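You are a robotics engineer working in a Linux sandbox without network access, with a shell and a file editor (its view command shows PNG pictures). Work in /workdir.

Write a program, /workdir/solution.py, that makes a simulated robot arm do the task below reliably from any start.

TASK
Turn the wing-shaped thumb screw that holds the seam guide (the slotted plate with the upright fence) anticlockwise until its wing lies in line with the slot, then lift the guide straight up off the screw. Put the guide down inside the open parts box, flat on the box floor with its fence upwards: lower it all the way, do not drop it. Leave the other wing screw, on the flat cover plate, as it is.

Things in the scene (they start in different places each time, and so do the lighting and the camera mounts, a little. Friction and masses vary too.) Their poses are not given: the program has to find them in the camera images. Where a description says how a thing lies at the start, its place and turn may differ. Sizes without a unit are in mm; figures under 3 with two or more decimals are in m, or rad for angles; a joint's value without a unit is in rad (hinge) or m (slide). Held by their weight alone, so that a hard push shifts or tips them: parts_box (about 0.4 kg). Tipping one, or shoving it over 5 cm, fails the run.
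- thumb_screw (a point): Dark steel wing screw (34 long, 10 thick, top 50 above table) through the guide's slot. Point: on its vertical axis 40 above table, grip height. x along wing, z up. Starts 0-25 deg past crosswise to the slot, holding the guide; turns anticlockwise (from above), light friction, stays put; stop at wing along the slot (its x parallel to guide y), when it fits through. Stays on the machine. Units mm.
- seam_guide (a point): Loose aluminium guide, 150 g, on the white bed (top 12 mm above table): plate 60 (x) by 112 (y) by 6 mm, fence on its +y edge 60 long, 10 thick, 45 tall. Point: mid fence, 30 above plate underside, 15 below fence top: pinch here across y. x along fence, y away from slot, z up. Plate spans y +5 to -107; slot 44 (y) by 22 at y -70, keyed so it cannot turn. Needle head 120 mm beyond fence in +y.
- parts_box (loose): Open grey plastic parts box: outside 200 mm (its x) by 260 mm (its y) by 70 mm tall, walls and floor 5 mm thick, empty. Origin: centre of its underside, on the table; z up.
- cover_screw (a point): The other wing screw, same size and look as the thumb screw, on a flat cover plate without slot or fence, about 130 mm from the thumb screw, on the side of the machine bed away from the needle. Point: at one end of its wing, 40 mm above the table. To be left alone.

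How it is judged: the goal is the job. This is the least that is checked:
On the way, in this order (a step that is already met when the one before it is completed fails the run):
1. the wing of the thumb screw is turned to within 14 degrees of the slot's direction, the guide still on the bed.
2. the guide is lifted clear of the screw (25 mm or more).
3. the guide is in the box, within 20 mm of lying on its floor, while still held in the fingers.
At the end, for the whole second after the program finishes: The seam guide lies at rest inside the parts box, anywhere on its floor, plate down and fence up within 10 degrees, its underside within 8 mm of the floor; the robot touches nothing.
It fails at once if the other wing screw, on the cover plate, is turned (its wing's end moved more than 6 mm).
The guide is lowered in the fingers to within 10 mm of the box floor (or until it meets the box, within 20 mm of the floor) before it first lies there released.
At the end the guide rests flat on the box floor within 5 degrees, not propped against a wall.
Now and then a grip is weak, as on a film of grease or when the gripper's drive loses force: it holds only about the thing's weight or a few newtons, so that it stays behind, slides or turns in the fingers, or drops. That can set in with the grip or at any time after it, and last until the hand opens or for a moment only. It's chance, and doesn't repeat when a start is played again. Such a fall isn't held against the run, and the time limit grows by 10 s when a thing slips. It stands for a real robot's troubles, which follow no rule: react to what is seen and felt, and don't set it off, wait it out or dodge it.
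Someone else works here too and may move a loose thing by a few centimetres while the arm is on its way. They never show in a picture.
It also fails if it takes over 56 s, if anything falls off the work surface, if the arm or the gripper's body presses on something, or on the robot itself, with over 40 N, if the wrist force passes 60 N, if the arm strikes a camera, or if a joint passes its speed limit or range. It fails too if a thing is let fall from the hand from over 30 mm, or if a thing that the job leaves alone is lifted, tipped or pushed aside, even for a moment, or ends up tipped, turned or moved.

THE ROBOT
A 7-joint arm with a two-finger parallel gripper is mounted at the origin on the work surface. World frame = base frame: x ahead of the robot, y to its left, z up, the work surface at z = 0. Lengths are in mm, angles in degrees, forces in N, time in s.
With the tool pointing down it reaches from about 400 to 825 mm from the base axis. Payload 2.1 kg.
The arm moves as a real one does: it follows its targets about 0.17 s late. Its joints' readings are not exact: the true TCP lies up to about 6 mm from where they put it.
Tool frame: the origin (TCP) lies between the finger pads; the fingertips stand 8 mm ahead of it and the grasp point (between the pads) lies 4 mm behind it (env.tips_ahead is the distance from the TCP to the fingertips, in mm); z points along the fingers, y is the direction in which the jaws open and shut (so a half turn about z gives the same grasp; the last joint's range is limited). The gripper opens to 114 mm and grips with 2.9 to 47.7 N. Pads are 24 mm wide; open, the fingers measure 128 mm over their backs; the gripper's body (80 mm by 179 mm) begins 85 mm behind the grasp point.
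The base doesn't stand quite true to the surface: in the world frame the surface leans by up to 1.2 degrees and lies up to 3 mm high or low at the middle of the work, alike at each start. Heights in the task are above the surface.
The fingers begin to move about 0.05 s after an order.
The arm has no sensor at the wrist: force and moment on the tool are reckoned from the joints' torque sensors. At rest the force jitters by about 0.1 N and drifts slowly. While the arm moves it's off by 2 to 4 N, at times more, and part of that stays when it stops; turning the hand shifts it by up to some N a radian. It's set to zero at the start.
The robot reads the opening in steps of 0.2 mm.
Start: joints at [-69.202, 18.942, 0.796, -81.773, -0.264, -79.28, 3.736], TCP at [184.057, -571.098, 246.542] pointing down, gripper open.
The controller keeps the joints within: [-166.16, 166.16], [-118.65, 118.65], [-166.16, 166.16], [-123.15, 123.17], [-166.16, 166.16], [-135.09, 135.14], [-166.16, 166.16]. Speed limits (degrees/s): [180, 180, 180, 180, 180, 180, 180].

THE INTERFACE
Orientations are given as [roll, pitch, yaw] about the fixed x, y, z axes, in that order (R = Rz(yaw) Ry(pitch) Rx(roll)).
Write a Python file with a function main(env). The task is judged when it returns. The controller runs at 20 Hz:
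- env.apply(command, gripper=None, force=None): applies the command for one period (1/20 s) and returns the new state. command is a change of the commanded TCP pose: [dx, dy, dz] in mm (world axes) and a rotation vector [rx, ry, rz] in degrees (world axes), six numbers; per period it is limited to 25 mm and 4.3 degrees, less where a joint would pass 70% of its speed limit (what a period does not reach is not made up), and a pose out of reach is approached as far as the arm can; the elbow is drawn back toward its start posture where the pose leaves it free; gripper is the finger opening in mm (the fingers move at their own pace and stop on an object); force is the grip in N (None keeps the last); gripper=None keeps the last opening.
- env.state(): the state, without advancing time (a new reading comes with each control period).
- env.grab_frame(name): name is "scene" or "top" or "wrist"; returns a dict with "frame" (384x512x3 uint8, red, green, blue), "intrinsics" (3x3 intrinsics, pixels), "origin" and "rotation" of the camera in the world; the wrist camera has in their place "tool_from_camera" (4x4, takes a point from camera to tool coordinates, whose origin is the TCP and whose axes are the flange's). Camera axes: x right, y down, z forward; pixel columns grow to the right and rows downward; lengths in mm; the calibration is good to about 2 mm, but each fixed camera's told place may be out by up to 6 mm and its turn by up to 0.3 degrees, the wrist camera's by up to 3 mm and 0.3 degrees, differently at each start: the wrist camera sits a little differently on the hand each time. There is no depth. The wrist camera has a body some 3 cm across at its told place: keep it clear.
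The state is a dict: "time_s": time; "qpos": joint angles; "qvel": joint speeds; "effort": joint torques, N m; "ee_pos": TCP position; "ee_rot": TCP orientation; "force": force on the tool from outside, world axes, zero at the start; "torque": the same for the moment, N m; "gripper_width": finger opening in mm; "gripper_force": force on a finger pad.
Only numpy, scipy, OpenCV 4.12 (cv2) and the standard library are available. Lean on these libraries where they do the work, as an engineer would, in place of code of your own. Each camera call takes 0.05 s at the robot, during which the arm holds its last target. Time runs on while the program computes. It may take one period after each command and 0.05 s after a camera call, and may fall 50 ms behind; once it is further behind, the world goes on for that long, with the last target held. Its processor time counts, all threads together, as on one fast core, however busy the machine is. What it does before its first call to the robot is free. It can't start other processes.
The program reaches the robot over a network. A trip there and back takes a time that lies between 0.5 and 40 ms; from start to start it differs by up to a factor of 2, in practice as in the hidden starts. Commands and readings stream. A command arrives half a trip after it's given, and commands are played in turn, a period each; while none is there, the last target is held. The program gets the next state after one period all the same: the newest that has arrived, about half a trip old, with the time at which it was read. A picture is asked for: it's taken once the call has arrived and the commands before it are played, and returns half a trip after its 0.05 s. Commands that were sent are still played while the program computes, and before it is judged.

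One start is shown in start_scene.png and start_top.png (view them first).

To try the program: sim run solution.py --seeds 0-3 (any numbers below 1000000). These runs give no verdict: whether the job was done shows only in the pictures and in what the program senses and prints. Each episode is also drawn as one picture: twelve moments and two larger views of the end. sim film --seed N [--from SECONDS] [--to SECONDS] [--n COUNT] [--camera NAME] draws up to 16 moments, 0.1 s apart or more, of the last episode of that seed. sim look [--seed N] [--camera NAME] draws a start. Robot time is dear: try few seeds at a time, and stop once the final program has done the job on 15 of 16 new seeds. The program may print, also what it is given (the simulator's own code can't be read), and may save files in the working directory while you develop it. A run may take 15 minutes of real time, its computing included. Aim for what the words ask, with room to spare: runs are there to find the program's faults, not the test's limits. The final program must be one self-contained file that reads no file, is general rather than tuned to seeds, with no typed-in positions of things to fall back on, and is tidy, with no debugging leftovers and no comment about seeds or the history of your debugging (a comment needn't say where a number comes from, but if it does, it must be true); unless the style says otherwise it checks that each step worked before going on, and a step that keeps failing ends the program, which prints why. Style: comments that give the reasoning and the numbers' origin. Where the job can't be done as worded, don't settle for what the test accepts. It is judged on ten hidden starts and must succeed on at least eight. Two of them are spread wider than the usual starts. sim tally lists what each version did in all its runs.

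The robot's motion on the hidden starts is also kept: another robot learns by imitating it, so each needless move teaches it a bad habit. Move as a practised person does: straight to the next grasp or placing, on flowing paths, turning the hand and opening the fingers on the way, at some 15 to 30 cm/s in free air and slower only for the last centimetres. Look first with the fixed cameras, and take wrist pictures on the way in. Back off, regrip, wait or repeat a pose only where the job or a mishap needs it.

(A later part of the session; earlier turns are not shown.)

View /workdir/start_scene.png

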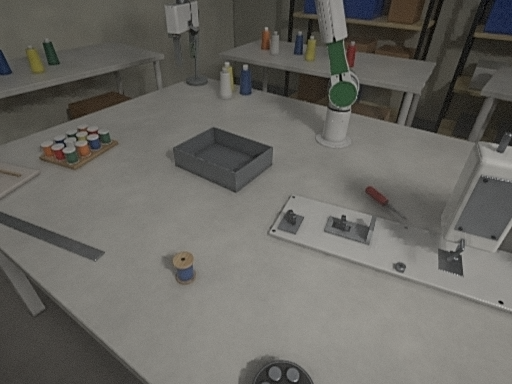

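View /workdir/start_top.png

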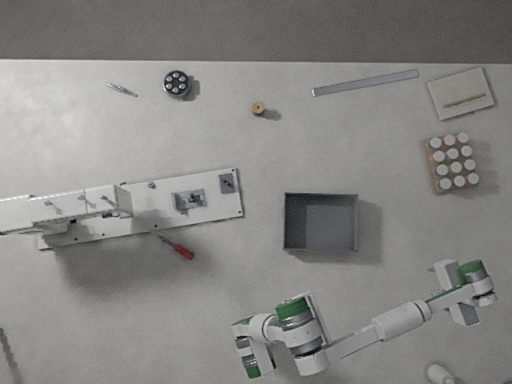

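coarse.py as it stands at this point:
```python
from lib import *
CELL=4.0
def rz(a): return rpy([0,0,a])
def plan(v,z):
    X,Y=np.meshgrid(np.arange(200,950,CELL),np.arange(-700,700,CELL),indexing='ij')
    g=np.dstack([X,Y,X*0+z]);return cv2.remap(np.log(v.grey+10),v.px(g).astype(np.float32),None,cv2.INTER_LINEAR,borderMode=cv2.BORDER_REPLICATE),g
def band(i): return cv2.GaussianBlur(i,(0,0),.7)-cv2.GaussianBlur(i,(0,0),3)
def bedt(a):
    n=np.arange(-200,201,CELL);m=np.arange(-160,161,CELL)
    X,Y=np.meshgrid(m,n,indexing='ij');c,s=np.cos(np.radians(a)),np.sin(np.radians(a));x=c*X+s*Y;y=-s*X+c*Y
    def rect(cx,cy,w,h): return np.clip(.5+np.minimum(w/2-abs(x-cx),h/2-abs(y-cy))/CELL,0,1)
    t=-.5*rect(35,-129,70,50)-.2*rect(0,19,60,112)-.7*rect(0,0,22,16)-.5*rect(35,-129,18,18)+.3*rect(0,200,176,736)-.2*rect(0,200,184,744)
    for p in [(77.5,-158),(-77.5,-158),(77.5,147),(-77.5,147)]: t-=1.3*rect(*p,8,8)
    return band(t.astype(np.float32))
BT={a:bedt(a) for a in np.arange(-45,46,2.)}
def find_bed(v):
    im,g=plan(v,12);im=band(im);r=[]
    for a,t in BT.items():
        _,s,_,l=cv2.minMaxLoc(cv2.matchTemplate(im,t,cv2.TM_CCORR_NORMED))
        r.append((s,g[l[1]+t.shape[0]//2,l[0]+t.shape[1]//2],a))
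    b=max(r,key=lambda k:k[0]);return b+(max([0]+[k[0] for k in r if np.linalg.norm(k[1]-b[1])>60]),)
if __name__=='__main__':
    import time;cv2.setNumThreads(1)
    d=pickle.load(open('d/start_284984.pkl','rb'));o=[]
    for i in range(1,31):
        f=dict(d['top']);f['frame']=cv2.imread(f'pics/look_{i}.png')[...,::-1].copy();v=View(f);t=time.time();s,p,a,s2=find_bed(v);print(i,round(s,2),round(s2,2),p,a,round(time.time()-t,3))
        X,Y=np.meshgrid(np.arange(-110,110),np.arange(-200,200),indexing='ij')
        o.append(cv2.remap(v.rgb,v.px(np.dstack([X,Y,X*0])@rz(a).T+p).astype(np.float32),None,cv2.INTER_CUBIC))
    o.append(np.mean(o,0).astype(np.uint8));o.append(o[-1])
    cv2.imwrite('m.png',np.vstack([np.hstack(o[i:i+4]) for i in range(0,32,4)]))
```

```bash
cd /workdir; cat > solution.py <<'E'
"""Free the seam guide from its thumb screw and lay it in the parts box.

The fixed cameras find the machine bed and the box to a centimetre or two.  Whatever is
gripped is then located with the wrist camera on the way in, so that the error of the arm's
readings cancels.  The force estimate drifts by over 10 N, so only its quick changes are used.

A pose is [x, y, z, roll, pitch, yaw] in mm and degrees.  The frames, all with z up:
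  bed    on the bed's top, on the thumb screw's axis; y along the slot, toward the needle
  guide  on the plate's underside, mid slot; y toward the fence (at the start, the bed's frame)
  box    centre of its underside
  hand   at the TCP; the tool frame turned over about x, so no roll or pitch is "pointing down"
"""
from functools import cached_property

import cv2
import numpy as np
from scipy.optimize import differential_evolution
from scipy.signal.windows import tukey
from scipy.spatial.transform import Rotation

# Sizes from the task description.
BED_HEIGHT = 12.0
WING_TOP = 50.0 - BED_HEIGHT
PINCH_WIDTH = 10.0                  # wing and fence are equally thick
FENCE_Y = 70.0
GUIDE_MIDDLE = 19.0                 # the plate spans y -37 to 75
BOX_FLOOR, BOX_RIM = 5.0, 70.0

# TCP heights above the bed's top, or above the guide's underside.
WING_GRIP = 24.0                    # grasp point (4 behind the TCP) 40 above the table
FENCE_GRIP = 23.0                   # 30 mm of fence between the pads, tips 9 above the plate
HOVER = 68.0                        # tips 15 above the fence
OVERVIEW = 170.0                    # the wrist camera sees about 55 by 35 cm from here

# Motion.
PERIOD = 0.05
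FAST, NEAR, CREEP = 290.0, 110.0, 22.0      # mm/s: free air, last centimetres, seeking contact
TURN_RATE = 78.0                    # degrees/s; the controller cuts off at 86
RAMP = 0.4                          # s to reach speed
INNER_RADIUS = 450.0                # paths bow out to this; the reach ends at about 400
OPENING = 34.0                      # 12 mm of room on each side of wing or fence
WING_FORCE = 15.0                   # ample for light friction, and the jaws can still yield
FENCE_FORCE = 40.0                  # the plate hangs out to one side of the pinch
ALIGNED = 7.0                       # degrees; half of what the task allows the wing
ATTEMPTS = 4


class Failure(Exception):
    """The job cannot go on."""


class Mishap(Exception):
    """A step went wrong, and is worth another try after a fresh look."""


# ---------------------------------------------------------------------------- geometry

def rotation(pose):
    return Rotation.from_euler("xyz", np.asarray(pose)[..., 3:], degrees=True)


def place(poses, points):
    """World coordinates of an object's points, for one pose or a stack of poses."""
    return points @ np.swapaxes(rotation(poses).as_matrix(), -1, -2) + poses[..., None, :3]


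def offset(pose, x=0.0, y=0.0, z=0.0, turn=0.0):
    """The pose shifted along its own axes, then turned about its own z."""
    turned = rotation(pose) * Rotation.from_euler("z", turn, degrees=True)
    return np.r_[pose[:3] + rotation(pose).apply([x, y, z]), turned.as_euler("xyz", degrees=True)]


def local(pose, point):
    return rotation(pose).inv().apply(point[:3] - pose[:3])


def tilt(pose):
    return np.degrees(np.arccos(np.clip(rotation(pose).as_matrix()[2, 2], -1, 1)))


def wrap(angle, period=360.0):
    return (angle + period / 2) % period - period / 2


def span(half, step):
    return np.arange(-half, half + step / 2, step)


def grid(x=0.0, y=0.0, z=0.0, roll=0.0, pitch=0.0, yaw=0.0):
    """Every combination of the given values, one pose per row."""
    return np.stack(np.meshgrid(x, y, z, roll, pitch, yaw, indexing="ij"), -1).reshape(-1, 6)


# ---------------------------------------------------------------------------- edge models

class Model:
    """Points along an object's edges, and the blocks (two corners each) that can hide them."""

    def __init__(self, lines, spacing, blocks=()):
        points, tangents = [], []
        for start, end in np.array(lines, float):
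            length = np.linalg.norm(end - start)
            count = max(1, round(length / spacing))
            points += [start + (end - start) * (i + 0.5) / count for i in range(count)]
            tangents += [(end - start) / length] * count
        self.points, self.tangents = np.array(points), np.array(tangents)
        self.blocks = np.array(blocks, float)

    def seen_from(self, view, pose):
        """The points in sight, and the same points moved 1 mm along their edges."""
        rays = local(pose, view.origin) - self.points + 1e-9
        seen = np.ones(len(rays), bool)
        for low, high in self.blocks:       # shrunk a little, so as not to hide their own outline
            cuts = np.sort([(low + 0.1 - self.points) / rays, (high - 0.1 - self.points) / rays], 0)
            seen &= np.maximum(cuts[0].max(1), 0) > cuts[1].min(1)
        return self.points[seen], (self.points + self.tangents)[seen]


def loop(corners):
    return list(zip(corners, np.roll(corners, 1, axis=0)))


def rectangle(x0, x1, y0, y1, z):
    return loop([(x0, y0, z), (x1, y0, z), (x1, y1, z), (x0, y1, z)])


def circle(x, y, z, radius):
    angles = np.radians(np.arange(0, 360, 20))
    return loop([(x + radius * np.cos(a), y + radius * np.sin(a), z) for a in angles])


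# The bed's black bolt heads and its cover plate, in the bed frame, measured in wrist pictures.
# They show in any light, which the shiny guide does not, and are far enough apart to give tilt.
BOLTS = [(80.0, -154.8), (-74.8, -154.4), (80.9, 150.5), (-74.8, 150.9)]
COVER = (0.0, 70.0, -151.7, -101.0)
BED = Model([line for x, y in BOLTS for line in circle(x, y, 1.3, 4.9)] + rectangle(*COVER, 3), 9)

GUIDE = Model(
    rectangle(-30, 30, -37, 65, 6) + rectangle(-11, 11, -22, 22, 6) + rectangle(-30, 30, 65, 75, 45)
    + [((x, y, 6), (x, y, 45)) for x in (-30, 30) for y in (65, 75)],
    6, [((-30, -37, 0), (30, 75, 6)), ((-30, 65, 0), (30, 75, 45))])

BOX = Model(
    rectangle(-100, 100, -130, 130, BOX_RIM) + rectangle(-100, 100, -130, 130, 0)
    + [((x, y, 0), (x, y, BOX_RIM)) for x in (-100, 100) for y in (-130, 130)],
    14, [((-100, -130, 0), (100, 130, BOX_RIM))])

# A finger's outline as the wrist camera sees it, measured in its pictures.  Tool frame, with y
# counted from the pad's face: up the pad's far edge, across its tip, down the finger's back.
FINGER = np.array([(-9.6, 0, -50), (-9.6, 0, 6), (11.2, 0, 6), (11.3, 6.5, 9), (16.5, 7, -90),
                   (-14, 0, -90), (-14, 7, -90)])


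def finger_outlines(opening):
    return [(FINGER + (0, opening / 2, 0)) * (1, side, 1) for side in (-1, 1)]


# ---------------------------------------------------------------------------- pictures

def sample(image, pixels):
    return cv2.remap(image, pixels.astype(np.float32), None, cv2.INTER_LINEAR,
                     borderMode=cv2.BORDER_REPLICATE)


def edge_strength(across, along):
    """0 to 1 for a gradient that crosses the edge; 0.03 a pixel is a step of about 10 %."""
    excess = np.maximum(np.abs(across) - np.abs(along), 0)
    return excess / (excess + 0.03)


class View:
    """A calibrated picture.  Brightness is kept as a logarithm, so contrast ignores the light."""

    DIRECTIONS = 8

    def __init__(self, shot, origin, turn):
        grey = cv2.cvtColor(shot["frame"], cv2.COLOR_RGB2GRAY)
        self.image = np.log(grey.astype(np.float32) + 10)
        self.intrinsics = np.array(shot["intrinsics"])
        self.origin, self.axes = np.array(origin, float), turn.as_matrix()
        self.free = np.pad(np.ones_like(self.image[2:-2, 2:-2]), 2)     # 0 where nothing is seen

    def project(self, points):
        rays = (points - self.origin) @ (self.axes @ self.intrinsics.T)
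        return rays[..., :2] / np.maximum(rays[..., 2:], 1.0)

    def hide(self, points):
        hull = cv2.convexHull(np.round(self.project(points)).astype(np.int32))
        cv2.fillConvexPoly(self.free, hull, 0)
        cv2.polylines(self.free, [hull], True, 0, 5)

    @cached_property
    def gradient(self):
        smooth = cv2.GaussianBlur(self.image, (0, 0), 0.7)
        return [cv2.Sobel(smooth, -1, dx, 1 - dx, scale=1 / 8) * self.free for dx in (1, 0)]

    def edge_maps(self, slack):
        """Edge strength for each direction of edge, spread by `slack` pixels."""
        gx, gy = self.gradient
        maps = []
        for angle in np.arange(self.DIRECTIONS) * np.pi / self.DIRECTIONS:
            c, s = float(np.cos(angle)), float(np.sin(angle))
            maps.append(cv2.GaussianBlur(edge_strength(c * gy - s * gx, c * gx + s * gy),
                                         (0, 0), slack))
        return np.array(maps)


def edge_score(view, maps, edges, poses):
    """For each pose, the mean strength of the picture's edges under the model's."""
    pixels, ahead = (view.project(place(poses, points)) for points in edges)
    along = (ahead - pixels).astype(np.float32)
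    direction = np.rint(np.arctan2(along[..., 1], along[..., 0]) * len(maps) / np.pi).astype(int)
    column, row = np.moveaxis(np.rint(pixels).astype(int), -1, 0)
    index = np.ravel_multi_index((direction, row, column), maps.shape, ("wrap", "clip", "clip"))
    return maps.take(index).mean(-1)


def search(view, model, pose, shifts, slack):
    """The best of a grid of poses around `pose`."""
    scores = edge_score(view, view.edge_maps(slack), model.seen_from(view, pose), pose + shifts)
    return pose + shifts[scores.argmax()]


def refine(view, model, guess, spread, reaches=(5, 4, 3, 2, 2)):
    """Pull the model onto the nearest edges, by reweighted least squares.

    `spread` is how far each coordinate of the guess may be out; `reaches` is how many pixels
    each round looks to the sides.  Returns the pose and the share of the edges that were found.
    """
    pose, spread = np.array(guess, float), np.array(spread, float)
    points, further = model.seen_from(view, pose)
    for reach in reaches:
        pixels = view.project(place(pose, points))
        along = view.project(place(pose, further)) - pixels
        along /= np.linalg.norm(along, axis=1, keepdims=True) + 1e-9
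        across = along[:, ::-1] * (-1, 1)
        steps = span(reach, 0.25)
        probes = pixels[:, None] + steps[:, None] * across[:, None]
        gradient = np.dstack([sample(g, probes) for g in view.gradient])
        strength = edge_strength((gradient * across[:, None]).sum(2),
                                 (gradient * along[:, None]).sum(2))
        best = (strength * (1 - 0.3 * (steps / reach) ** 2)).argmax(1)
        miss, strength = steps[best], strength[np.arange(len(best)), best]

        moved = view.project(place(pose + np.diag(spread) * 0.01, points))
        jacobian = ((moved - pixels) * across).sum(2).T / 0.01
        noise = reach / 4
        weighted = jacobian.T * strength ** 2 / (noise ** 2 + miss ** 2)        # Cauchy loss
        pose += spread * np.linalg.solve(weighted @ jacobian + np.eye(6),
                                         weighted @ miss + (guess - pose) / spread)
    in_sight = (sample(view.free, pixels[None]) > 0.5).sum()
    found = ((strength > 0.25) & (np.abs(miss) < 1.3)).sum()
    return pose, found / max(in_sight, len(points) / 3)


# ---------------------------------------------------------------------------- finding things

CELL = 4.0          # mm in a plan view's pixel, about what the top camera resolves


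def detail(plan):
    """Keeps features of 5 to 30 mm, dropping the noise and the soft shadows."""
    return cv2.GaussianBlur(plan, (0, 0), 0.7) - cv2.GaussianBlur(plan, (0, 0), 3)


def plan_templates(patches, yaws):
    """Plan views of a thing made of shaded patches (x0, x1, y0, y1, shade), at each yaw."""
    cells = np.stack(np.meshgrid(span(180, CELL), span(200, CELL), 0, indexing="ij"), -1)[:, :, 0]
    templates = {}
    for yaw in yaws:
        x, y, _ = np.moveaxis(cells @ Rotation.from_euler("z", yaw, degrees=True).as_matrix(), 2, 0)
        plan = sum(shade * np.clip(0.5 + np.min([x - x0, x1 - x, y - y0, y1 - y], 0) / CELL, 0, 1)
                   for x0, x1, y0, y1, shade in patches)
        templates[yaw] = detail(plan.astype(np.float32))
    return templates


# Shades are rough log contrasts: bed, its dark side, guide, screw, cover plate, its screw, bolts.
BED_PLANS = plan_templates(
    [(-87, 89, -164, 500, 0.3), (-91, 93, -168, 500, -0.2), (-30, 30, -37, 75, -0.2),
     (-9, 13, -5, 11, -0.7), (*COVER, -0.5), (28, 46, -135, -117, -0.5)]
    + [(x - 4, x + 4, y - 4, y + 4, -1.5) for x, y in BOLTS], span(60, 2))
BOX_PLANS = plan_templates([(-100, 100, -130, 130, -1.0)], span(90, 4))


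def match_plan(top, templates, height):
    """Where in the arm's reach the top picture best fits a template: pose and correlation."""
    cells = np.stack(np.meshgrid(np.arange(100, 1000, CELL), np.arange(-780, 700, CELL), height,
                                 indexing="ij"), -1)[:, :, 0]
    plan = detail(sample(top.image, top.project(cells)))
    matches = []
    for yaw, template in templates.items():
        _, score, _, (column, row) = cv2.minMaxLoc(
            cv2.matchTemplate(plan, template, cv2.TM_CCORR_NORMED))
        middle = cells[row + template.shape[0] // 2, column + template.shape[1] // 2]
        matches.append((np.r_[middle, 0, 0, yaw], score))
    return max(matches, key=lambda match: match[1])


def wrist_camera_place(shot, opening):
    """The wrist camera's true place in the tool frame, from where it sees the fingers."""
    told = np.array(shot["tool_from_camera"])
    view = View(shot, told[:3, 3], Rotation.from_matrix(told[:3, :3]))
    fingers = Model([outline[i:i + 2] for outline in finger_outlines(opening) for i in (0, 1, 3)], 2)
    shift = search(view, fingers, np.zeros(6), grid(span(7, 1), span(5, 1), span(3, 3)), 1.5)
    shift, found = refine(view, fingers, shift, (3, 3, 3, 0.01, 0.01, 0.01), (3, 2, 2))
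    return told[:3, 3] - (shift[:3] if found > 0.5 else 0)


def wing_angle(view, bed):
    """The wing's turn from crosswise (90 is along the slot), and how much it stands out.

    The slot has edges just like an aligned wing's, so this goes by shade: the wing's top
    (taken through its two round lobes, 5 below their crest) is darker than what lies beside it.
    """
    poses = grid(x=span(1, 1), y=span(1, 1), yaw=np.arange(-30.0, 150.0))

    def shade(across):
        points = grid(span(14, 2), across, WING_TOP - 5)[:, :3]
        return sample(view.image, view.project(place(bed, place(poses, points)))).mean(1)

    contrast = shade([-8.5, -6.5, 6.5, 8.5]) - shade([-3.5, 0, 3.5])
    return poses[contrast.argmax(), 5], contrast.max()


def find_fallen_guide(view, near):
    """The guide, fence upwards but at any yaw and perhaps propped up, within 12 cm of `near`."""
    middle = np.array([[0, GUIDE_MIDDLE, 0]])
    broad, sharp = view.edge_maps(3.0), view.edge_maps(1.3)

    def edges(pose):        # about the plate's middle, where turning and shifting mix least
        return [points[::2] - middle for points in GUIDE.seen_from(view, pose)]

    candidates = []
    for yaw in np.arange(-180.0, 180.0, 8.0):
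        centre = np.r_[near[:3], 0, 0, yaw]
        poses = centre + grid(span(120, 5), span(120, 5))
        scores = edge_score(view, broad, edges(centre), poses)
        candidates.append((scores.max(), poses[scores.argmax()]))
    candidates.sort(key=lambda candidate: -candidate[0])

    fits, tried = [], []
    room = np.array([22, 22, 30, 40, 30, 16])
    for _, pose in candidates:
        if len(tried) == 4 or any((np.abs(pose - other) <= room).all() for other in tried):
            continue
        tried.append(pose)
        seen, centre = edges(pose), pose + (0, 0, 15, 0, 0, 0)
        best = differential_evolution(
            lambda poses: -edge_score(view, sharp, seen, poses.T),
            np.c_[centre - room, centre + room], x0=pose, popsize=25, maxiter=60,
            recombination=0.9, polish=False, vectorized=True, updating="deferred", rng=0).x
        fits.append(refine(view, GUIDE, offset(best, y=-GUIDE_MIDDLE), (5, 5, 8, 5, 5, 5), (3, 2, 2)))
        if fits[-1][1] > 0.85:
            break
    return max(fits, key=lambda fit: fit[1])


# ---------------------------------------------------------------------------- the arm

class Arm:
    """Plays smooth strokes that may overlap, which rounds corners and blends in corrections."""

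    def __init__(self, env):
        self.env = env
        self.state = env.apply(np.zeros(6))     # from here on the arm settles on its target
        self.target = self.pose
        self.queue = np.zeros((0, 6))           # the change of pose for each period to come
        self.opening = self.grip = self.camera_place = None
        self.loads = []

    @property
    def pose(self):
        roll, pitch, yaw = self.state["ee_rot"]
        return np.r_[self.state["ee_pos"], wrap(roll - 180), pitch, yaw]

    @property
    def goal(self):
        return self.target + self.queue.sum(0)

    @property
    def width(self):
        return self.state["gripper_width"]

    def move(self, goal, speed, overlap=0.0, ramp=RAMP):
        """Queue a stroke that begins `overlap` seconds before the queued ones end."""
        start = self.goal
        change = np.r_[goal[:3] - start[:3], goal[3:] - start[3:]]
        cruise = max(np.linalg.norm(change[:3]) / speed, np.linalg.norm(change[3:]) / TURN_RATE)
        ramp = min(ramp, max(cruise, 0.15))
        rates = tukey(int(np.ceil((cruise + ramp) / PERIOD)) + 1, 2 * ramp / (cruise + ramp))[1:-1]
        share = np.r_[0, np.cumsum(rates) / rates.sum()]
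        path = start + share[:, None] * change

        # A straight line can cut inside the arm's reach: bow it outward just enough.
        radius = np.linalg.norm(path[:, :2], axis=1)
        sag = radius[0] + share * (radius[-1] - radius[0]) - radius
        bow = np.max((min(INNER_RADIUS, radius[0], radius[-1]) - radius) / (sag + 1e-3))
        path[:, :2] *= (1 + np.clip(bow, 0, 1) * sag / radius)[:, None]

        # The stroke never ends before the ones it overlaps, so its goal is reached last.
        first = max(0, len(self.queue) - min(round(overlap / PERIOD), len(rates)))
        self.queue = np.pad(self.queue, ((0, first + len(rates) - len(self.queue)), (0, 0)))
        self.queue[first:] += np.diff(path, axis=0)

    def steer(self, goal):
        """Bend the queued motion toward a corrected goal, starting now."""
        change = goal - self.goal
        seconds = max(0.25, 2 * np.linalg.norm(change[:3]) / NEAR,
                      2 * np.linalg.norm(change[3:]) / (0.7 * TURN_RATE))
        rates = np.hanning(round(seconds / PERIOD) + 2)[1:-1]
        self.queue = np.pad(self.queue, ((0, max(0, len(rates) - len(self.queue))), (0, 0)))
        self.queue[:len(rates)] += np.outer(rates / rates.sum(), change)

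    def brake(self):
        """Drop the queued motion and slow to a stop."""
        self.queue = self.queue[:1] * np.linspace(0.8, 0.2, 4)[:, None] if len(self.queue) else self.queue

    def hold(self):
        """Stop where the hand is: its target runs ahead of it and would go on pressing."""
        self.queue = np.zeros((1, 6))
        self.queue[0, 2] = self.pose[2] - self.target[2]
        self.step()

    def step(self):
        new = self.target + self.queue[:1].sum(0)
        turn = (rotation(new) * rotation(self.target).inv()).as_rotvec(degrees=True)
        self.state = self.env.apply(np.r_[new[:3] - self.target[:3], turn], self.opening, self.grip)
        self.target, self.queue = new, self.queue[1:]
        self.loads.append(self.state["force"][2])

    def run(self, until=lambda: False, settle=0.0):
        """Play the queue and `settle` seconds more; True if `until` ended it early."""
        for _ in range(len(self.queue) + round(settle / PERIOD)):
            self.step()
            if until():
                return True
        return False

    def push(self):
        """The upward force that has built up in the last half second or so, without the drift."""
        return np.mean(self.loads[-2:]) - np.median(self.loads[-16:-4])

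    def close(self, force):
        """Shut the fingers; True if they stop on something as thick as the wing or the fence."""
        self.opening, self.grip = 0.0, force
        widths = []
        while len(widths) < 30 and (len(widths) < 6 or widths[-3] - widths[-1] > 0.3):
            self.step()
            widths.append(self.width)
        return abs(self.width - PINCH_WIDTH) < 4

    def open(self):
        self.opening = OPENING
        if not self.run(lambda: self.width > OPENING - 12, settle=1.5):
            raise Failure("the fingers do not open")

    def fixed_view(self, name):
        shot = self.env.grab_frame(name)
        return View(shot, shot["origin"], Rotation.from_euler("xyz", shot["rotation"], degrees=True))

    def wrist_view(self):
        """A wrist picture with the gripper masked.  The hand may be moving."""
        self.state = self.env.state()
        before, began = self.pose, self.state["time_s"]
        shot = self.env.grab_frame("wrist")
        self.state = self.env.state()
        # The picture is a period older than the reading that comes back with it.
        share = 1 - PERIOD / max(self.state["time_s"] - began, PERIOD)
        hand = before + share * wrap(self.pose - before)
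        tool = hand + (0, 0, 0, 180, 0, 0)
        mount = Rotation.from_matrix(np.array(shot["tool_from_camera"])[:3, :3])
        view = View(shot, offset(tool, *self.camera_place)[:3], rotation(tool) * mount)
        for outline in finger_outlines(self.width):
            view.hide(place(tool, outline))
        view.free[330:] = 0                     # the gripper's body fills these rows
        return view


# ---------------------------------------------------------------------------- the job

class Job:
    def __init__(self, env):
        self.arm = Arm(env)
        self.bed = self.guide = self.box = None
        self.wing = 12.5                        # the middle of its range, until it has been seen

    def run(self):
        self.survey()
        self.approach_screw()
        for _ in range(ATTEMPTS):
            try:
                if self.guide_is_locked():
                    self.turn_screw()
                self.grip_fence()
                self.carry_to_box()
                self.set_down()
                return
            except Mishap as mishap:
                print(f"{self.arm.state['time_s']:.1f} s: {mishap}")
                self.recover()
        raise Failure(f"the guide is not in the box after {ATTEMPTS} attempts")

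    def guide_is_on_screw(self):
        x, y, z = local(self.bed, self.guide)
        return np.hypot(x, y) < 10 and z < 10

    def guide_is_locked(self):
        return self.guide_is_on_screw() and abs(self.wing - 90) > ALIGNED

    def survey(self):
        """Find bed and box from above, and calibrate the wrist camera."""
        arm = self.arm
        arm.camera_place = wrist_camera_place(arm.env.grab_frame("wrist"), arm.width)
        for _ in range(ATTEMPTS):
            top = arm.fixed_view("top")
            self.bed, bed_score = match_plan(top, BED_PLANS, BED_HEIGHT)
            rim, box_score = match_plan(top, BOX_PLANS, BOX_RIM)
            if min(bed_score, box_score) > 0.27:        # other things on the table reach 0.25
                self.box = offset(rim, z=-BOX_RIM)
                arm.step()
                arm.target = arm.pose                   # settled by now, so the two agree
                return
        raise Failure(f"bed or box not found (matches {bed_score:.2f} and {box_score:.2f})")

    def look_at_bed(self, doubt):
        """Locate the bed, known to `doubt` mm, and the wing on it; True if both were seen."""
        view = self.arm.wrist_view()
        bed = self.bed
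        if doubt:
            bed = search(view, BED, bed, grid(span(doubt, 4), span(doubt, 4), yaw=span(2, 2)), 2.5)
        bed, found = refine(view, BED, bed, (5, 5, 8, 0.7, 0.7, 2))
        wing, contrast = wing_angle(view, bed)
        if found < 0.55 or contrast < 0.08:
            return False
        self.bed, self.guide, self.wing = bed, bed, wing
        return True

    def look_at_box(self, view):
        """Follow the box, which someone may have moved; keep the old pose if it is not seen."""
        box = search(view, BOX, self.box, grid(span(63, 9), span(63, 9), yaw=span(12, 6)), 2.5)
        box, found = refine(view, BOX, box, (15, 15, 2, 0.3, 0.3, 5))
        if found > 0.5:
            self.box = box

    def over_screw(self, height):
        return offset(self.bed, z=height, turn=self.wing)

    def approach_screw(self):
        """Sweep in over the screw, with one wrist picture as the path bends downward."""
        arm = self.arm
        arm.opening = OPENING
        arm.move(self.over_screw(130), FAST)    # from here all four bolts are well inside the view
        arm.move(self.over_screw(HOVER), NEAR, overlap=RAMP)
        arm.run(lambda: np.linalg.norm(arm.pose[:2] - self.bed[:2]) < 20)
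        if not any(self.look_at_bed(doubt) for doubt in (32, 40, 60)):
            raise Failure("the wrist camera does not see the thumb screw")
        arm.steer(self.over_screw(HOVER))

    def turn_screw(self):
        """From above the screw: go down on the wing, turn it into line, and let go."""
        arm = self.arm
        arm.move(self.over_screw(WING_GRIP), 0.6 * NEAR, overlap=0.3, ramp=0.3)
        # Going straight down, a picture's uncertain timing no longer shifts the screw sideways.
        arm.run(lambda: local(self.bed, arm.pose)[2] < HOVER + 10)
        if self.look_at_bed(0):
            arm.steer(self.over_screw(WING_GRIP))
        arm.run(settle=0.05)
        pinched = arm.close(WING_FORCE)
        if pinched:
            self.wing = 90.0
            arm.move(self.over_screw(WING_GRIP), NEAR, ramp=0.3)
            free = np.array(arm.state["force"])
            # The turn alone shifts the force estimate by up to 13 N.
            if arm.run(lambda: np.linalg.norm(arm.state["force"] - free) > 35, settle=0.25):
                arm.brake()
                raise Mishap("the screw binds")
        if not pinched:
            raise Mishap(f"the fingers stopped at {arm.width:.1f} mm, not on the wing")
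        arm.open()
        arm.move(self.over_screw(HOVER + 10), 1.5 * NEAR)

    def at_fence(self, height):
        """The hand on the fence, or `height` above the guide's underside on the way there."""
        hand = offset(self.guide, y=FENCE_Y, z=FENCE_GRIP)
        if abs(wrap(hand[5] - np.degrees(np.arctan2(hand[1], hand[0])))) > 110:
            hand = offset(hand, turn=180)       # the same pinch, well inside the last joint's range
        hand[3:5] *= min(1, 20 / max(tilt(hand), 1))    # leaning more, the body could meet the box
        return offset(hand, z=height - FENCE_GRIP)

    def grip_fence(self):
        """Swing over to the fence, check wing and guide on the way down, and pinch it."""
        arm = self.arm
        arm.move(self.at_fence(HOVER + 10), FAST, overlap=0.15)
        arm.move(self.at_fence(FENCE_GRIP), 0.8 * NEAR, overlap=0.25, ramp=0.3)
        gate = self.at_fence(HOVER)
        arm.run(lambda: local(gate, arm.pose)[2] < 5 and np.hypot(*local(gate, arm.pose)[:2]) < 10)
        view = arm.wrist_view()
        if self.guide_is_on_screw():
            self.wing = wing_angle(view, self.bed)[0]
            if self.guide_is_locked():
                arm.brake()
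                raise Mishap(f"the wing is {90 - self.wing:.0f} degrees short of the slot")
        guide, found = refine(view, GUIDE, self.guide, (3, 3, 1, 0.3, 0.3, 2))
        if found < 0.45:
            arm.brake()
            raise Mishap("the guide is not where it was")
        self.guide = guide
        arm.steer(self.at_fence(FENCE_GRIP))
        if arm.run(lambda: arm.push() > 12, settle=0.05):
            arm.hold()
            raise Mishap("the fingers met something above the fence")
        if not arm.close(FENCE_FORCE):
            raise Mishap(f"the fingers stopped at {arm.width:.1f} mm, not on the fence")

    def check_hold(self):
        if self.arm.width < PINCH_WIDTH / 2:
            self.arm.brake()
            self.guide = self.guide_under(self.arm.pose)
            raise Mishap("the guide slipped out of the fingers")

    def guide_under(self, hand):
        """Where the guide is when the hand holds it."""
        turn = 0 if abs(wrap(hand[5] - self.guide[5])) < 90 else 180
        return offset(offset(hand, turn=turn), y=-FENCE_Y, z=-FENCE_GRIP)

    def table_height(self, point):
        """The table leans as the bed does."""
        normal = rotation(self.bed).apply([0, 0, 1])
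        return self.bed[2] - BED_HEIGHT - normal[:2] @ (point[:2] - self.bed[:2]) / normal[2]

    def over_box(self, height):
        """The hand that holds the guide square in mid box, its underside `height` above the table."""
        guide = np.r_[self.box[:2], self.table_height(self.box) + height, self.bed[3:]]
        yaw = self.guide[5] + wrap(self.box[5] - self.guide[5], 90)
        hand = offset(offset(guide, turn=yaw - self.bed[5]), y=FENCE_Y - GUIDE_MIDDLE, z=FENCE_GRIP)
        if abs(wrap(hand[5] - self.arm.target[5])) > 90:
            hand = offset(hand, turn=180)
        hand[5] = self.arm.target[5] + wrap(hand[5] - self.arm.target[5])
        radius = np.linalg.norm(hand[:2])       # there is room to spare the arm its limits
        hand[:2] *= 1 + np.clip(np.clip(radius, INNER_RADIUS, 780) - radius, -25, 25) / radius
        return hand

    def carry_to_box(self):
        """Lift straight up, and cross to the box 35 mm above its rim."""
        arm = self.arm
        self.look_at_box(arm.fixed_view("scene"))
        start = arm.goal
        lift = max(self.table_height(start) + BOX_RIM + 35 + FENCE_GRIP - start[2], 50)
        arm.move(start + np.r_[rotation(self.bed).apply([0, 0, lift]), 0, 0, 0], NEAR)
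        # The overlap is the lift's last 22 mm, so the guide is off the screw before it goes aside.
        arm.move(self.over_box(BOX_RIM + 35), FAST, overlap=RAMP)
        while np.linalg.norm(arm.target[:2] - arm.goal[:2]) > 12 or len(arm.queue) > 5:
            arm.step()
            self.check_hold()
            if arm.pose[2] - start[2] < WING_TOP and arm.push() < -12:  # the guide weighs 1.5 N
                arm.hold()
                arm.move(start, 0.5 * NEAR)
                arm.run(settle=0.2)
                raise Mishap("the guide caught on the way up")

    def set_down(self):
        """Lower the guide until the floor is felt, let go, and see that it lies well."""
        arm = self.arm
        self.look_at_box(arm.fixed_view("scene"))
        arm.steer(self.over_box(BOX_RIM + 35))
        # The floor's height is extrapolated from the bed, so the last 10 mm are taken by feel.
        arm.move(self.over_box(BOX_FLOOR + 12), 1.4 * NEAR, overlap=0.25)
        arm.move(self.over_box(BOX_FLOOR - 12), CREEP, overlap=0.2, ramp=0.2)

        def landed():
            self.check_hold()
            return arm.push() > 4.5

        if not arm.run(landed, settle=0.3):
            raise Failure("the box floor was not felt")
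        arm.hold()
        self.guide = self.guide_under(arm.pose)
        arm.open()
        arm.move(arm.goal + (0, 0, 80, 0, 0, 0), 1.5 * NEAR)
        arm.run(settle=0.1)
        guide, found = refine(arm.wrist_view(), GUIDE, self.guide, (4, 4, 4, 2, 2, 3))
        x, y, _ = local(self.box, offset(guide, y=GUIDE_MIDDLE))
        print('final', found, x, y, tilt(guide), guide[2] - self.table_height(guide), self.guide[2] - self.table_height(guide))

    def recover(self):
        """Let go, rise, and find out how guide and wing lie now."""
        arm = self.arm
        arm.open()
        near = offset(self.guide, y=GUIDE_MIDDLE)
        near[2:] = self.table_height(near) + BED_HEIGHT, 0, 0, self.bed[5]
        arm.move(np.r_[arm.goal[:2], max(arm.goal[2], near[2] + 100), arm.goal[3:]], 1.5 * NEAR)
        for aside in (0, -80, 60):
            spot = offset(near, y=aside)
            arm.move(offset(spot, x=-30, z=OVERVIEW), FAST, overlap=0.25)
            arm.run(settle=0.25)
            view = arm.wrist_view()
            self.guide, found = find_fallen_guide(view, spot)
            if found > 0.65:
                break
        else:
            raise Failure("the guide cannot be found lying fence upwards")
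        if self.guide_is_on_screw():
            self.wing = wing_angle(view, self.bed)[0]
        if self.guide_is_locked():
            arm.move(self.over_screw(HOVER + 20), FAST)


def main(env):
    cv2.setNumThreads(1)        # all threads' time counts, so more of them gain nothing
    try:
        Job(env).run()
        print("The guide lies in the box.")
    except Failure as failure:
        print(f"Stopped: {failure}.")
E
cat > off.py <<'E'
import pickle,glob,time,numpy as np,cv2
from solution import *
np.set_printoptions(suppress=True,linewidth=170,precision=2);cv2.setNumThreads(1)
class Fake:
    def __init__(s,f,st): s.f=f;s.s=st
    def state(s): return s.s
    def apply(s,*a): return s.s
    def grab_frame(s,n): return s.f
def draw(v,items,k=2):
    im=cv2.cvtColor(cv2.resize(np.clip((np.exp(v.image)-10)*1.3*(.7+.3*v.free),0,255).astype(np.uint8),None,fx=k,fy=k,interpolation=cv2.INTER_CUBIC),8)
    for m,p,c in items:
        for q in v.project(place(p,m.seen_from(v,p)[0])): cv2.circle(im,tuple(np.round((q+.5)*k-.5).astype(int).tolist()),1,c,-1)
    return im
WING=Model(rectangle(-17,17,-5,5,33),3)
if __name__=='__main__':
  o=[]
  for f in sorted(glob.glob('d/p_*')):
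    d=pickle.load(open(f,'rb'));t=time.time();cp=wrist_camera_place(d['w'][0][0],113.6);print('cam',cp-d['w'][0][0]['tool_from_camera'][:3,3],time.time()-t,[wrist_camera_place(w[0],w[1]['gripper_width'])-cp for w in d['w'][1:]])
    A=lambda f,s=d['w'][0][1]:Arm(Fake(f,s))
    top=A(d['top']).fixed_view('');t=time.time();bed,s=match_plan(top,BED_PLANS,12);rim,s2=match_plan(top,BOX_PLANS,70);print(bed,s,rim,s2,time.time()-t)
    sc=A(d['scene2']).fixed_view('');j=Job(Fake(0,d['w'][0][1]));j.box=offset(rim,z=-70);t=time.time();j.look_at_box(sc);print('box',j.box,time.time()-t)
    for w in d['w'][1:4]:
        j.arm=A(w[0],w[2]);j.arm.camera_place=cp;j.bed=bed;t=time.time();ok=j.look_at_bed(32);t=time.time()-t;v=j.arm.wrist_view()
        g,fo=refine(v,GUIDE,j.bed,(3,3,1,.3,.3,2));print(ok,j.bed,wing_angle(v,j.bed),round(t,3),local(j.bed,g),fo)
    o.append(np.hstack([draw(v,[(BED,j.bed,(0,255,0)),(GUIDE,g,(0,0,255)),(WING,offset(j.bed,turn=j.wing),(0,255,255))]),draw(sc,[(BOX,j.box,(0,255,0))])]))
    w=d['w'][1];j.arm=A(w[0],w[2]);j.arm.camera_place=cp;t=time.time();print('fallen',find_fallen_guide(j.arm.wrist_view(),offset(bed,20,-40)),time.time()-t)
  cv2.imwrite('m.png',np.vstack(o))
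  for i in range(1,31):
    f=dict(d['top']);f['frame']=cv2.imread(f'pics/look_{i}.png')[...,::-1].copy();top=A(f).fixed_view('');print(*match_plan(top,BED_PLANS,12),*match_plan(top,BOX_PLANS,70))
E
python3 off.py
```

View /workdir/m.png

```text
cam [3.77 1.   0.58] 0.04655122756958008 [array([-1.5 ,  0.09,  0.42]), array([-2.26,  0.09,  0.62]), array([-2.45,  0.03,  0.9 ]), array([-3.76,  0.01,  0.84])]
[464. 136.  12.   0.   0.  10.] 0.4532869756221771 [ 440. -372.   70.    0.    0.   -2.] 0.5709552764892578 0.12676501274108887
box [ 455.09 -376.81   -6.02    0.71   -0.4    -3.58] 0.05109238624572754
True [471.84 121.19  14.01   0.3    0.43   9.69] (np.float64(8.0), np.float32(0.3941493)) 0.046 [ 0.16 -0.71  0.29] 0.9322033898305084
True [471.09 120.37  13.35   0.43   0.5    9.69] (np.float64(15.0), np.float32(0.3185873)) 0.042 [ 0.51 -0.61  1.48] 0.9469026548672567
True [471.63 120.52  13.7    0.48   0.48   9.68] (np.float64(12.0), np.float32(0.32970524)) 0.045 [ 0.32 -0.71  1.35] 0.9619047619047619
fallen (array([469.22, 120.8 ,   5.21,  12.25,   8.04,   8.35]), np.float64(0.923728813559322)) 0.9984796047210693
cam [ 4.66 -1.14  0.13] 0.02164006233215332 [array([-1.53, -0.01,  1.14]), array([-2.34, -0.02,  0.07]), array([-2.41, -0.05, -1.21]), array([-3.27,  0.06,  1.07])]
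[560.  52.  12.   0.   0. -10.] 0.5879128575325012 [ 536. -288.   70.    0.    0.   -2.] 0.6303626298904419 0.128584623336792
box [ 531.37 -276.09   -6.25    0.82   -0.47   -1.41] 0.027312040328979492
True [549.22  47.55  12.11   0.27   0.57 -10.22] (np.float64(4.0), np.float32(0.7084038)) 0.038 [0.54 1.62 0.28] 0.8728813559322034
True [548.42  47.54  11.64   0.29   0.75 -10.15] (np.float64(3.0), np.float32(0.8157785)) 0.035 [0.55 1.57 0.16] 0.8348623853211009
True [548.81  47.76  11.81   0.33   0.62 -10.16] (np.float64(3.0), np.float32(0.87604475)) 0.04 [0.62 1.46 0.61] 0.8942307692307693
fallen (array([549.66,  48.84,  11.56,  -3.51,   3.18,  -9.27]), np.float64(0.8813559322033898)) 0.8449628353118896
cam [ 4.   -1.96  2.54] 0.017086029052734375 [array([-1.23,  0.14, -0.37]), array([-1.99,  0.11, -0.76]), array([-2.08,  0.08, -2.26]), array([-3.76, -0.02, -1.69])]
[660. 188.  12.   0.   0. -12.] 0.5127859711647034 [ 608. -316.   70.    0.    0.    6.] 0.6413155794143677 0.11179876327514648
box [ 602.28 -314.03   -2.98    0.91    0.09    8.5 ] 0.023486852645874023
True [652.77 184.17  12.41   0.55   0.45 -11.79] (np.float64(17.0), np.float32(0.7163222)) 0.032 [ 1.32  2.8  -0.14] 0.923728813559322
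True [652.48 184.    12.     0.54   0.63 -11.77] (np.float64(17.0), np.float32(0.8318455)) 0.031 [1.57 2.61 0.11] 0.8558558558558559
True [652.49 184.01  12.01   0.56   0.66 -11.74] (np.float64(18.0), np.float32(0.9625182)) 0.033 [ 1.49  2.48 -0.05] 0.8518518518518519
fallen (array([654.77, 186.27,  12.42,  -2.61,  -0.09, -11.7 ]), np.float64(0.9067796610169492)) 0.8699233531951904
[556.  52.  12.   0.   0. -10.] 0.5438898205757141 [ 520. -288.   70.    0.    0.   -2.] 0.562511682510376
[572.  -4.  12.   0.   0.   0.] 0.6215326189994812 [ 428. -444.   70.    0.    0.   -2.] 0.6392009258270264
[668. 104.  12.   0.   0. -10.] 0.47567296028137207 [ 500. -264.   70.    0.    0.   -2.] 0.6335945129394531
[608.  68.  12.   0.   0.  -4.] 0.5276283621788025 [ 560. -376.   70.    0.    0.   -2.] 0.5259318947792053
[612.  60.  12.   0.   0.  -4.] 0.5271288752555847 [ 468. -388.   70.    0.    0.  -14.] 0.6188144683837891
[648. 200.  12.   0.   0.  -8.] 0.5683321952819824 [ 492. -412.   70.    0.    0.   -6.] 0.6514628529548645
[496. 240.  12.   0.   0.   4.] 0.5379423499107361 [ 520. -396.   70.    0.    0.  -10.] 0.5682623982429504
[564. 240.  12.   0.   0.   8.] 0.48710864782333374 [ 464. -292.   70.    0.    0.  -10.] 0.5433382987976074
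[620.  96.  12.   0.   0. -10.] 0.5271867513656616 [ 492. -344.   70.    0.    0.   -2.] 0.6075109839439392
[560. 228.  12.   0.   0. -10.] 0.5337280035018921 [ 508. -396.   70.    0.    0.    2.] 0.5529884099960327
[596. 180.  12.   0.   0.  -8.] 0.467813104391098 [ 612. -312.   70.    0.    0.  -10.] 0.5205890536308289
[588. 296.  12.   0.   0.  -6.] 0.3582472801208496 [ 508. -328.   70.    0.    0.  -10.] 0.5327319502830505
[668.  64.  12.   0.   0.   6.] 0.4887616038322449 [ 580. -376.   70.    0.    0.    2.] 0.49575352668762207
[580. 108.  12.   0.   0. -12.] 0.4191952049732208 [ 512. -268.   70.    0.    0.   -2.] 0.6055043935775757
[496. 176.  12.   0.   0.  -2.] 0.49727070331573486 [ 432. -304.   70.    0.    0.   -6.] 0.5380865335464478
[496.  76.  12.   0.   0.  -4.] 0.6432231068611145 [ 384. -316.   70.    0.    0.  -10.] 0.6126025915145874
[560. 188.  12.   0.   0. -12.] 0.49340641498565674 [ 440. -256.   70.    0.    0.    6.] 0.5407347083091736
[624. 172.  12.   0.   0. -10.] 0.463206946849823 [ 556. -368.   70.    0.    0.   -2.] 0.6420502662658691
[472. 268.  12.   0.   0.   0.] 0.4729158580303192 [ 424. -324.   70.    0.    0.   -6.] 0.7021301984786987
[568. 168.  12.   0.   0.  -8.] 0.5748128890991211 [ 520. -316.   70.    0.    0.   10.] 0.5880634188652039
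[524. 188.  12.   0.   0.   4.] 0.5760500431060791 [ 540. -348.   70.    0.    0.   -2.] 0.6397221684455872
[508. 196.  12.   0.   0. -10.] 0.446144700050354 [ 600. -228.   70.    0.    0.  -10.] 0.5427027344703674
[416. 124.  12.   0.   0.  -2.] 0.4917713701725006 [ 632. -304.   70.    0.    0.   10.] 0.5834406018257141
[440. 164.  12.   0.   0.  -2.] 0.40146729350090027 [ 556. -408.   70.    0.    0.   -2.] 0.513007402420044
[476. 152.  12.   0.   0.   4.] 0.47023874521255493 [ 448. -348.   70.    0.    0.   10.] 0.5751333236694336
[552.  88.  12.   0.   0.  -6.] 0.5066609978675842 [ 472. -256.   70.    0.    0.    6.] 0.5616911053657532
[500. 288.  12.   0.   0. -12.] 0.48857563734054565 [ 624. -240.   70.    0.    0.    6.] 0.5629532337188721
[512.  72.  12.   0.   0.  -4.] 0.5437113046646118 [ 448. -300.   70.    0.    0.   10.] 0.599003791809082
[592.  92.  12.   0.   0.   4.] 0.45007237792015076 [ 436. -364.   70.    0.    0.   10.] 0.5845187306404114
[472. 180.  12.   0.   0.  -2.] 0.532540500164032 [ 544. -256.   70.    0.    0.    2.] 0.5686519742012024
```

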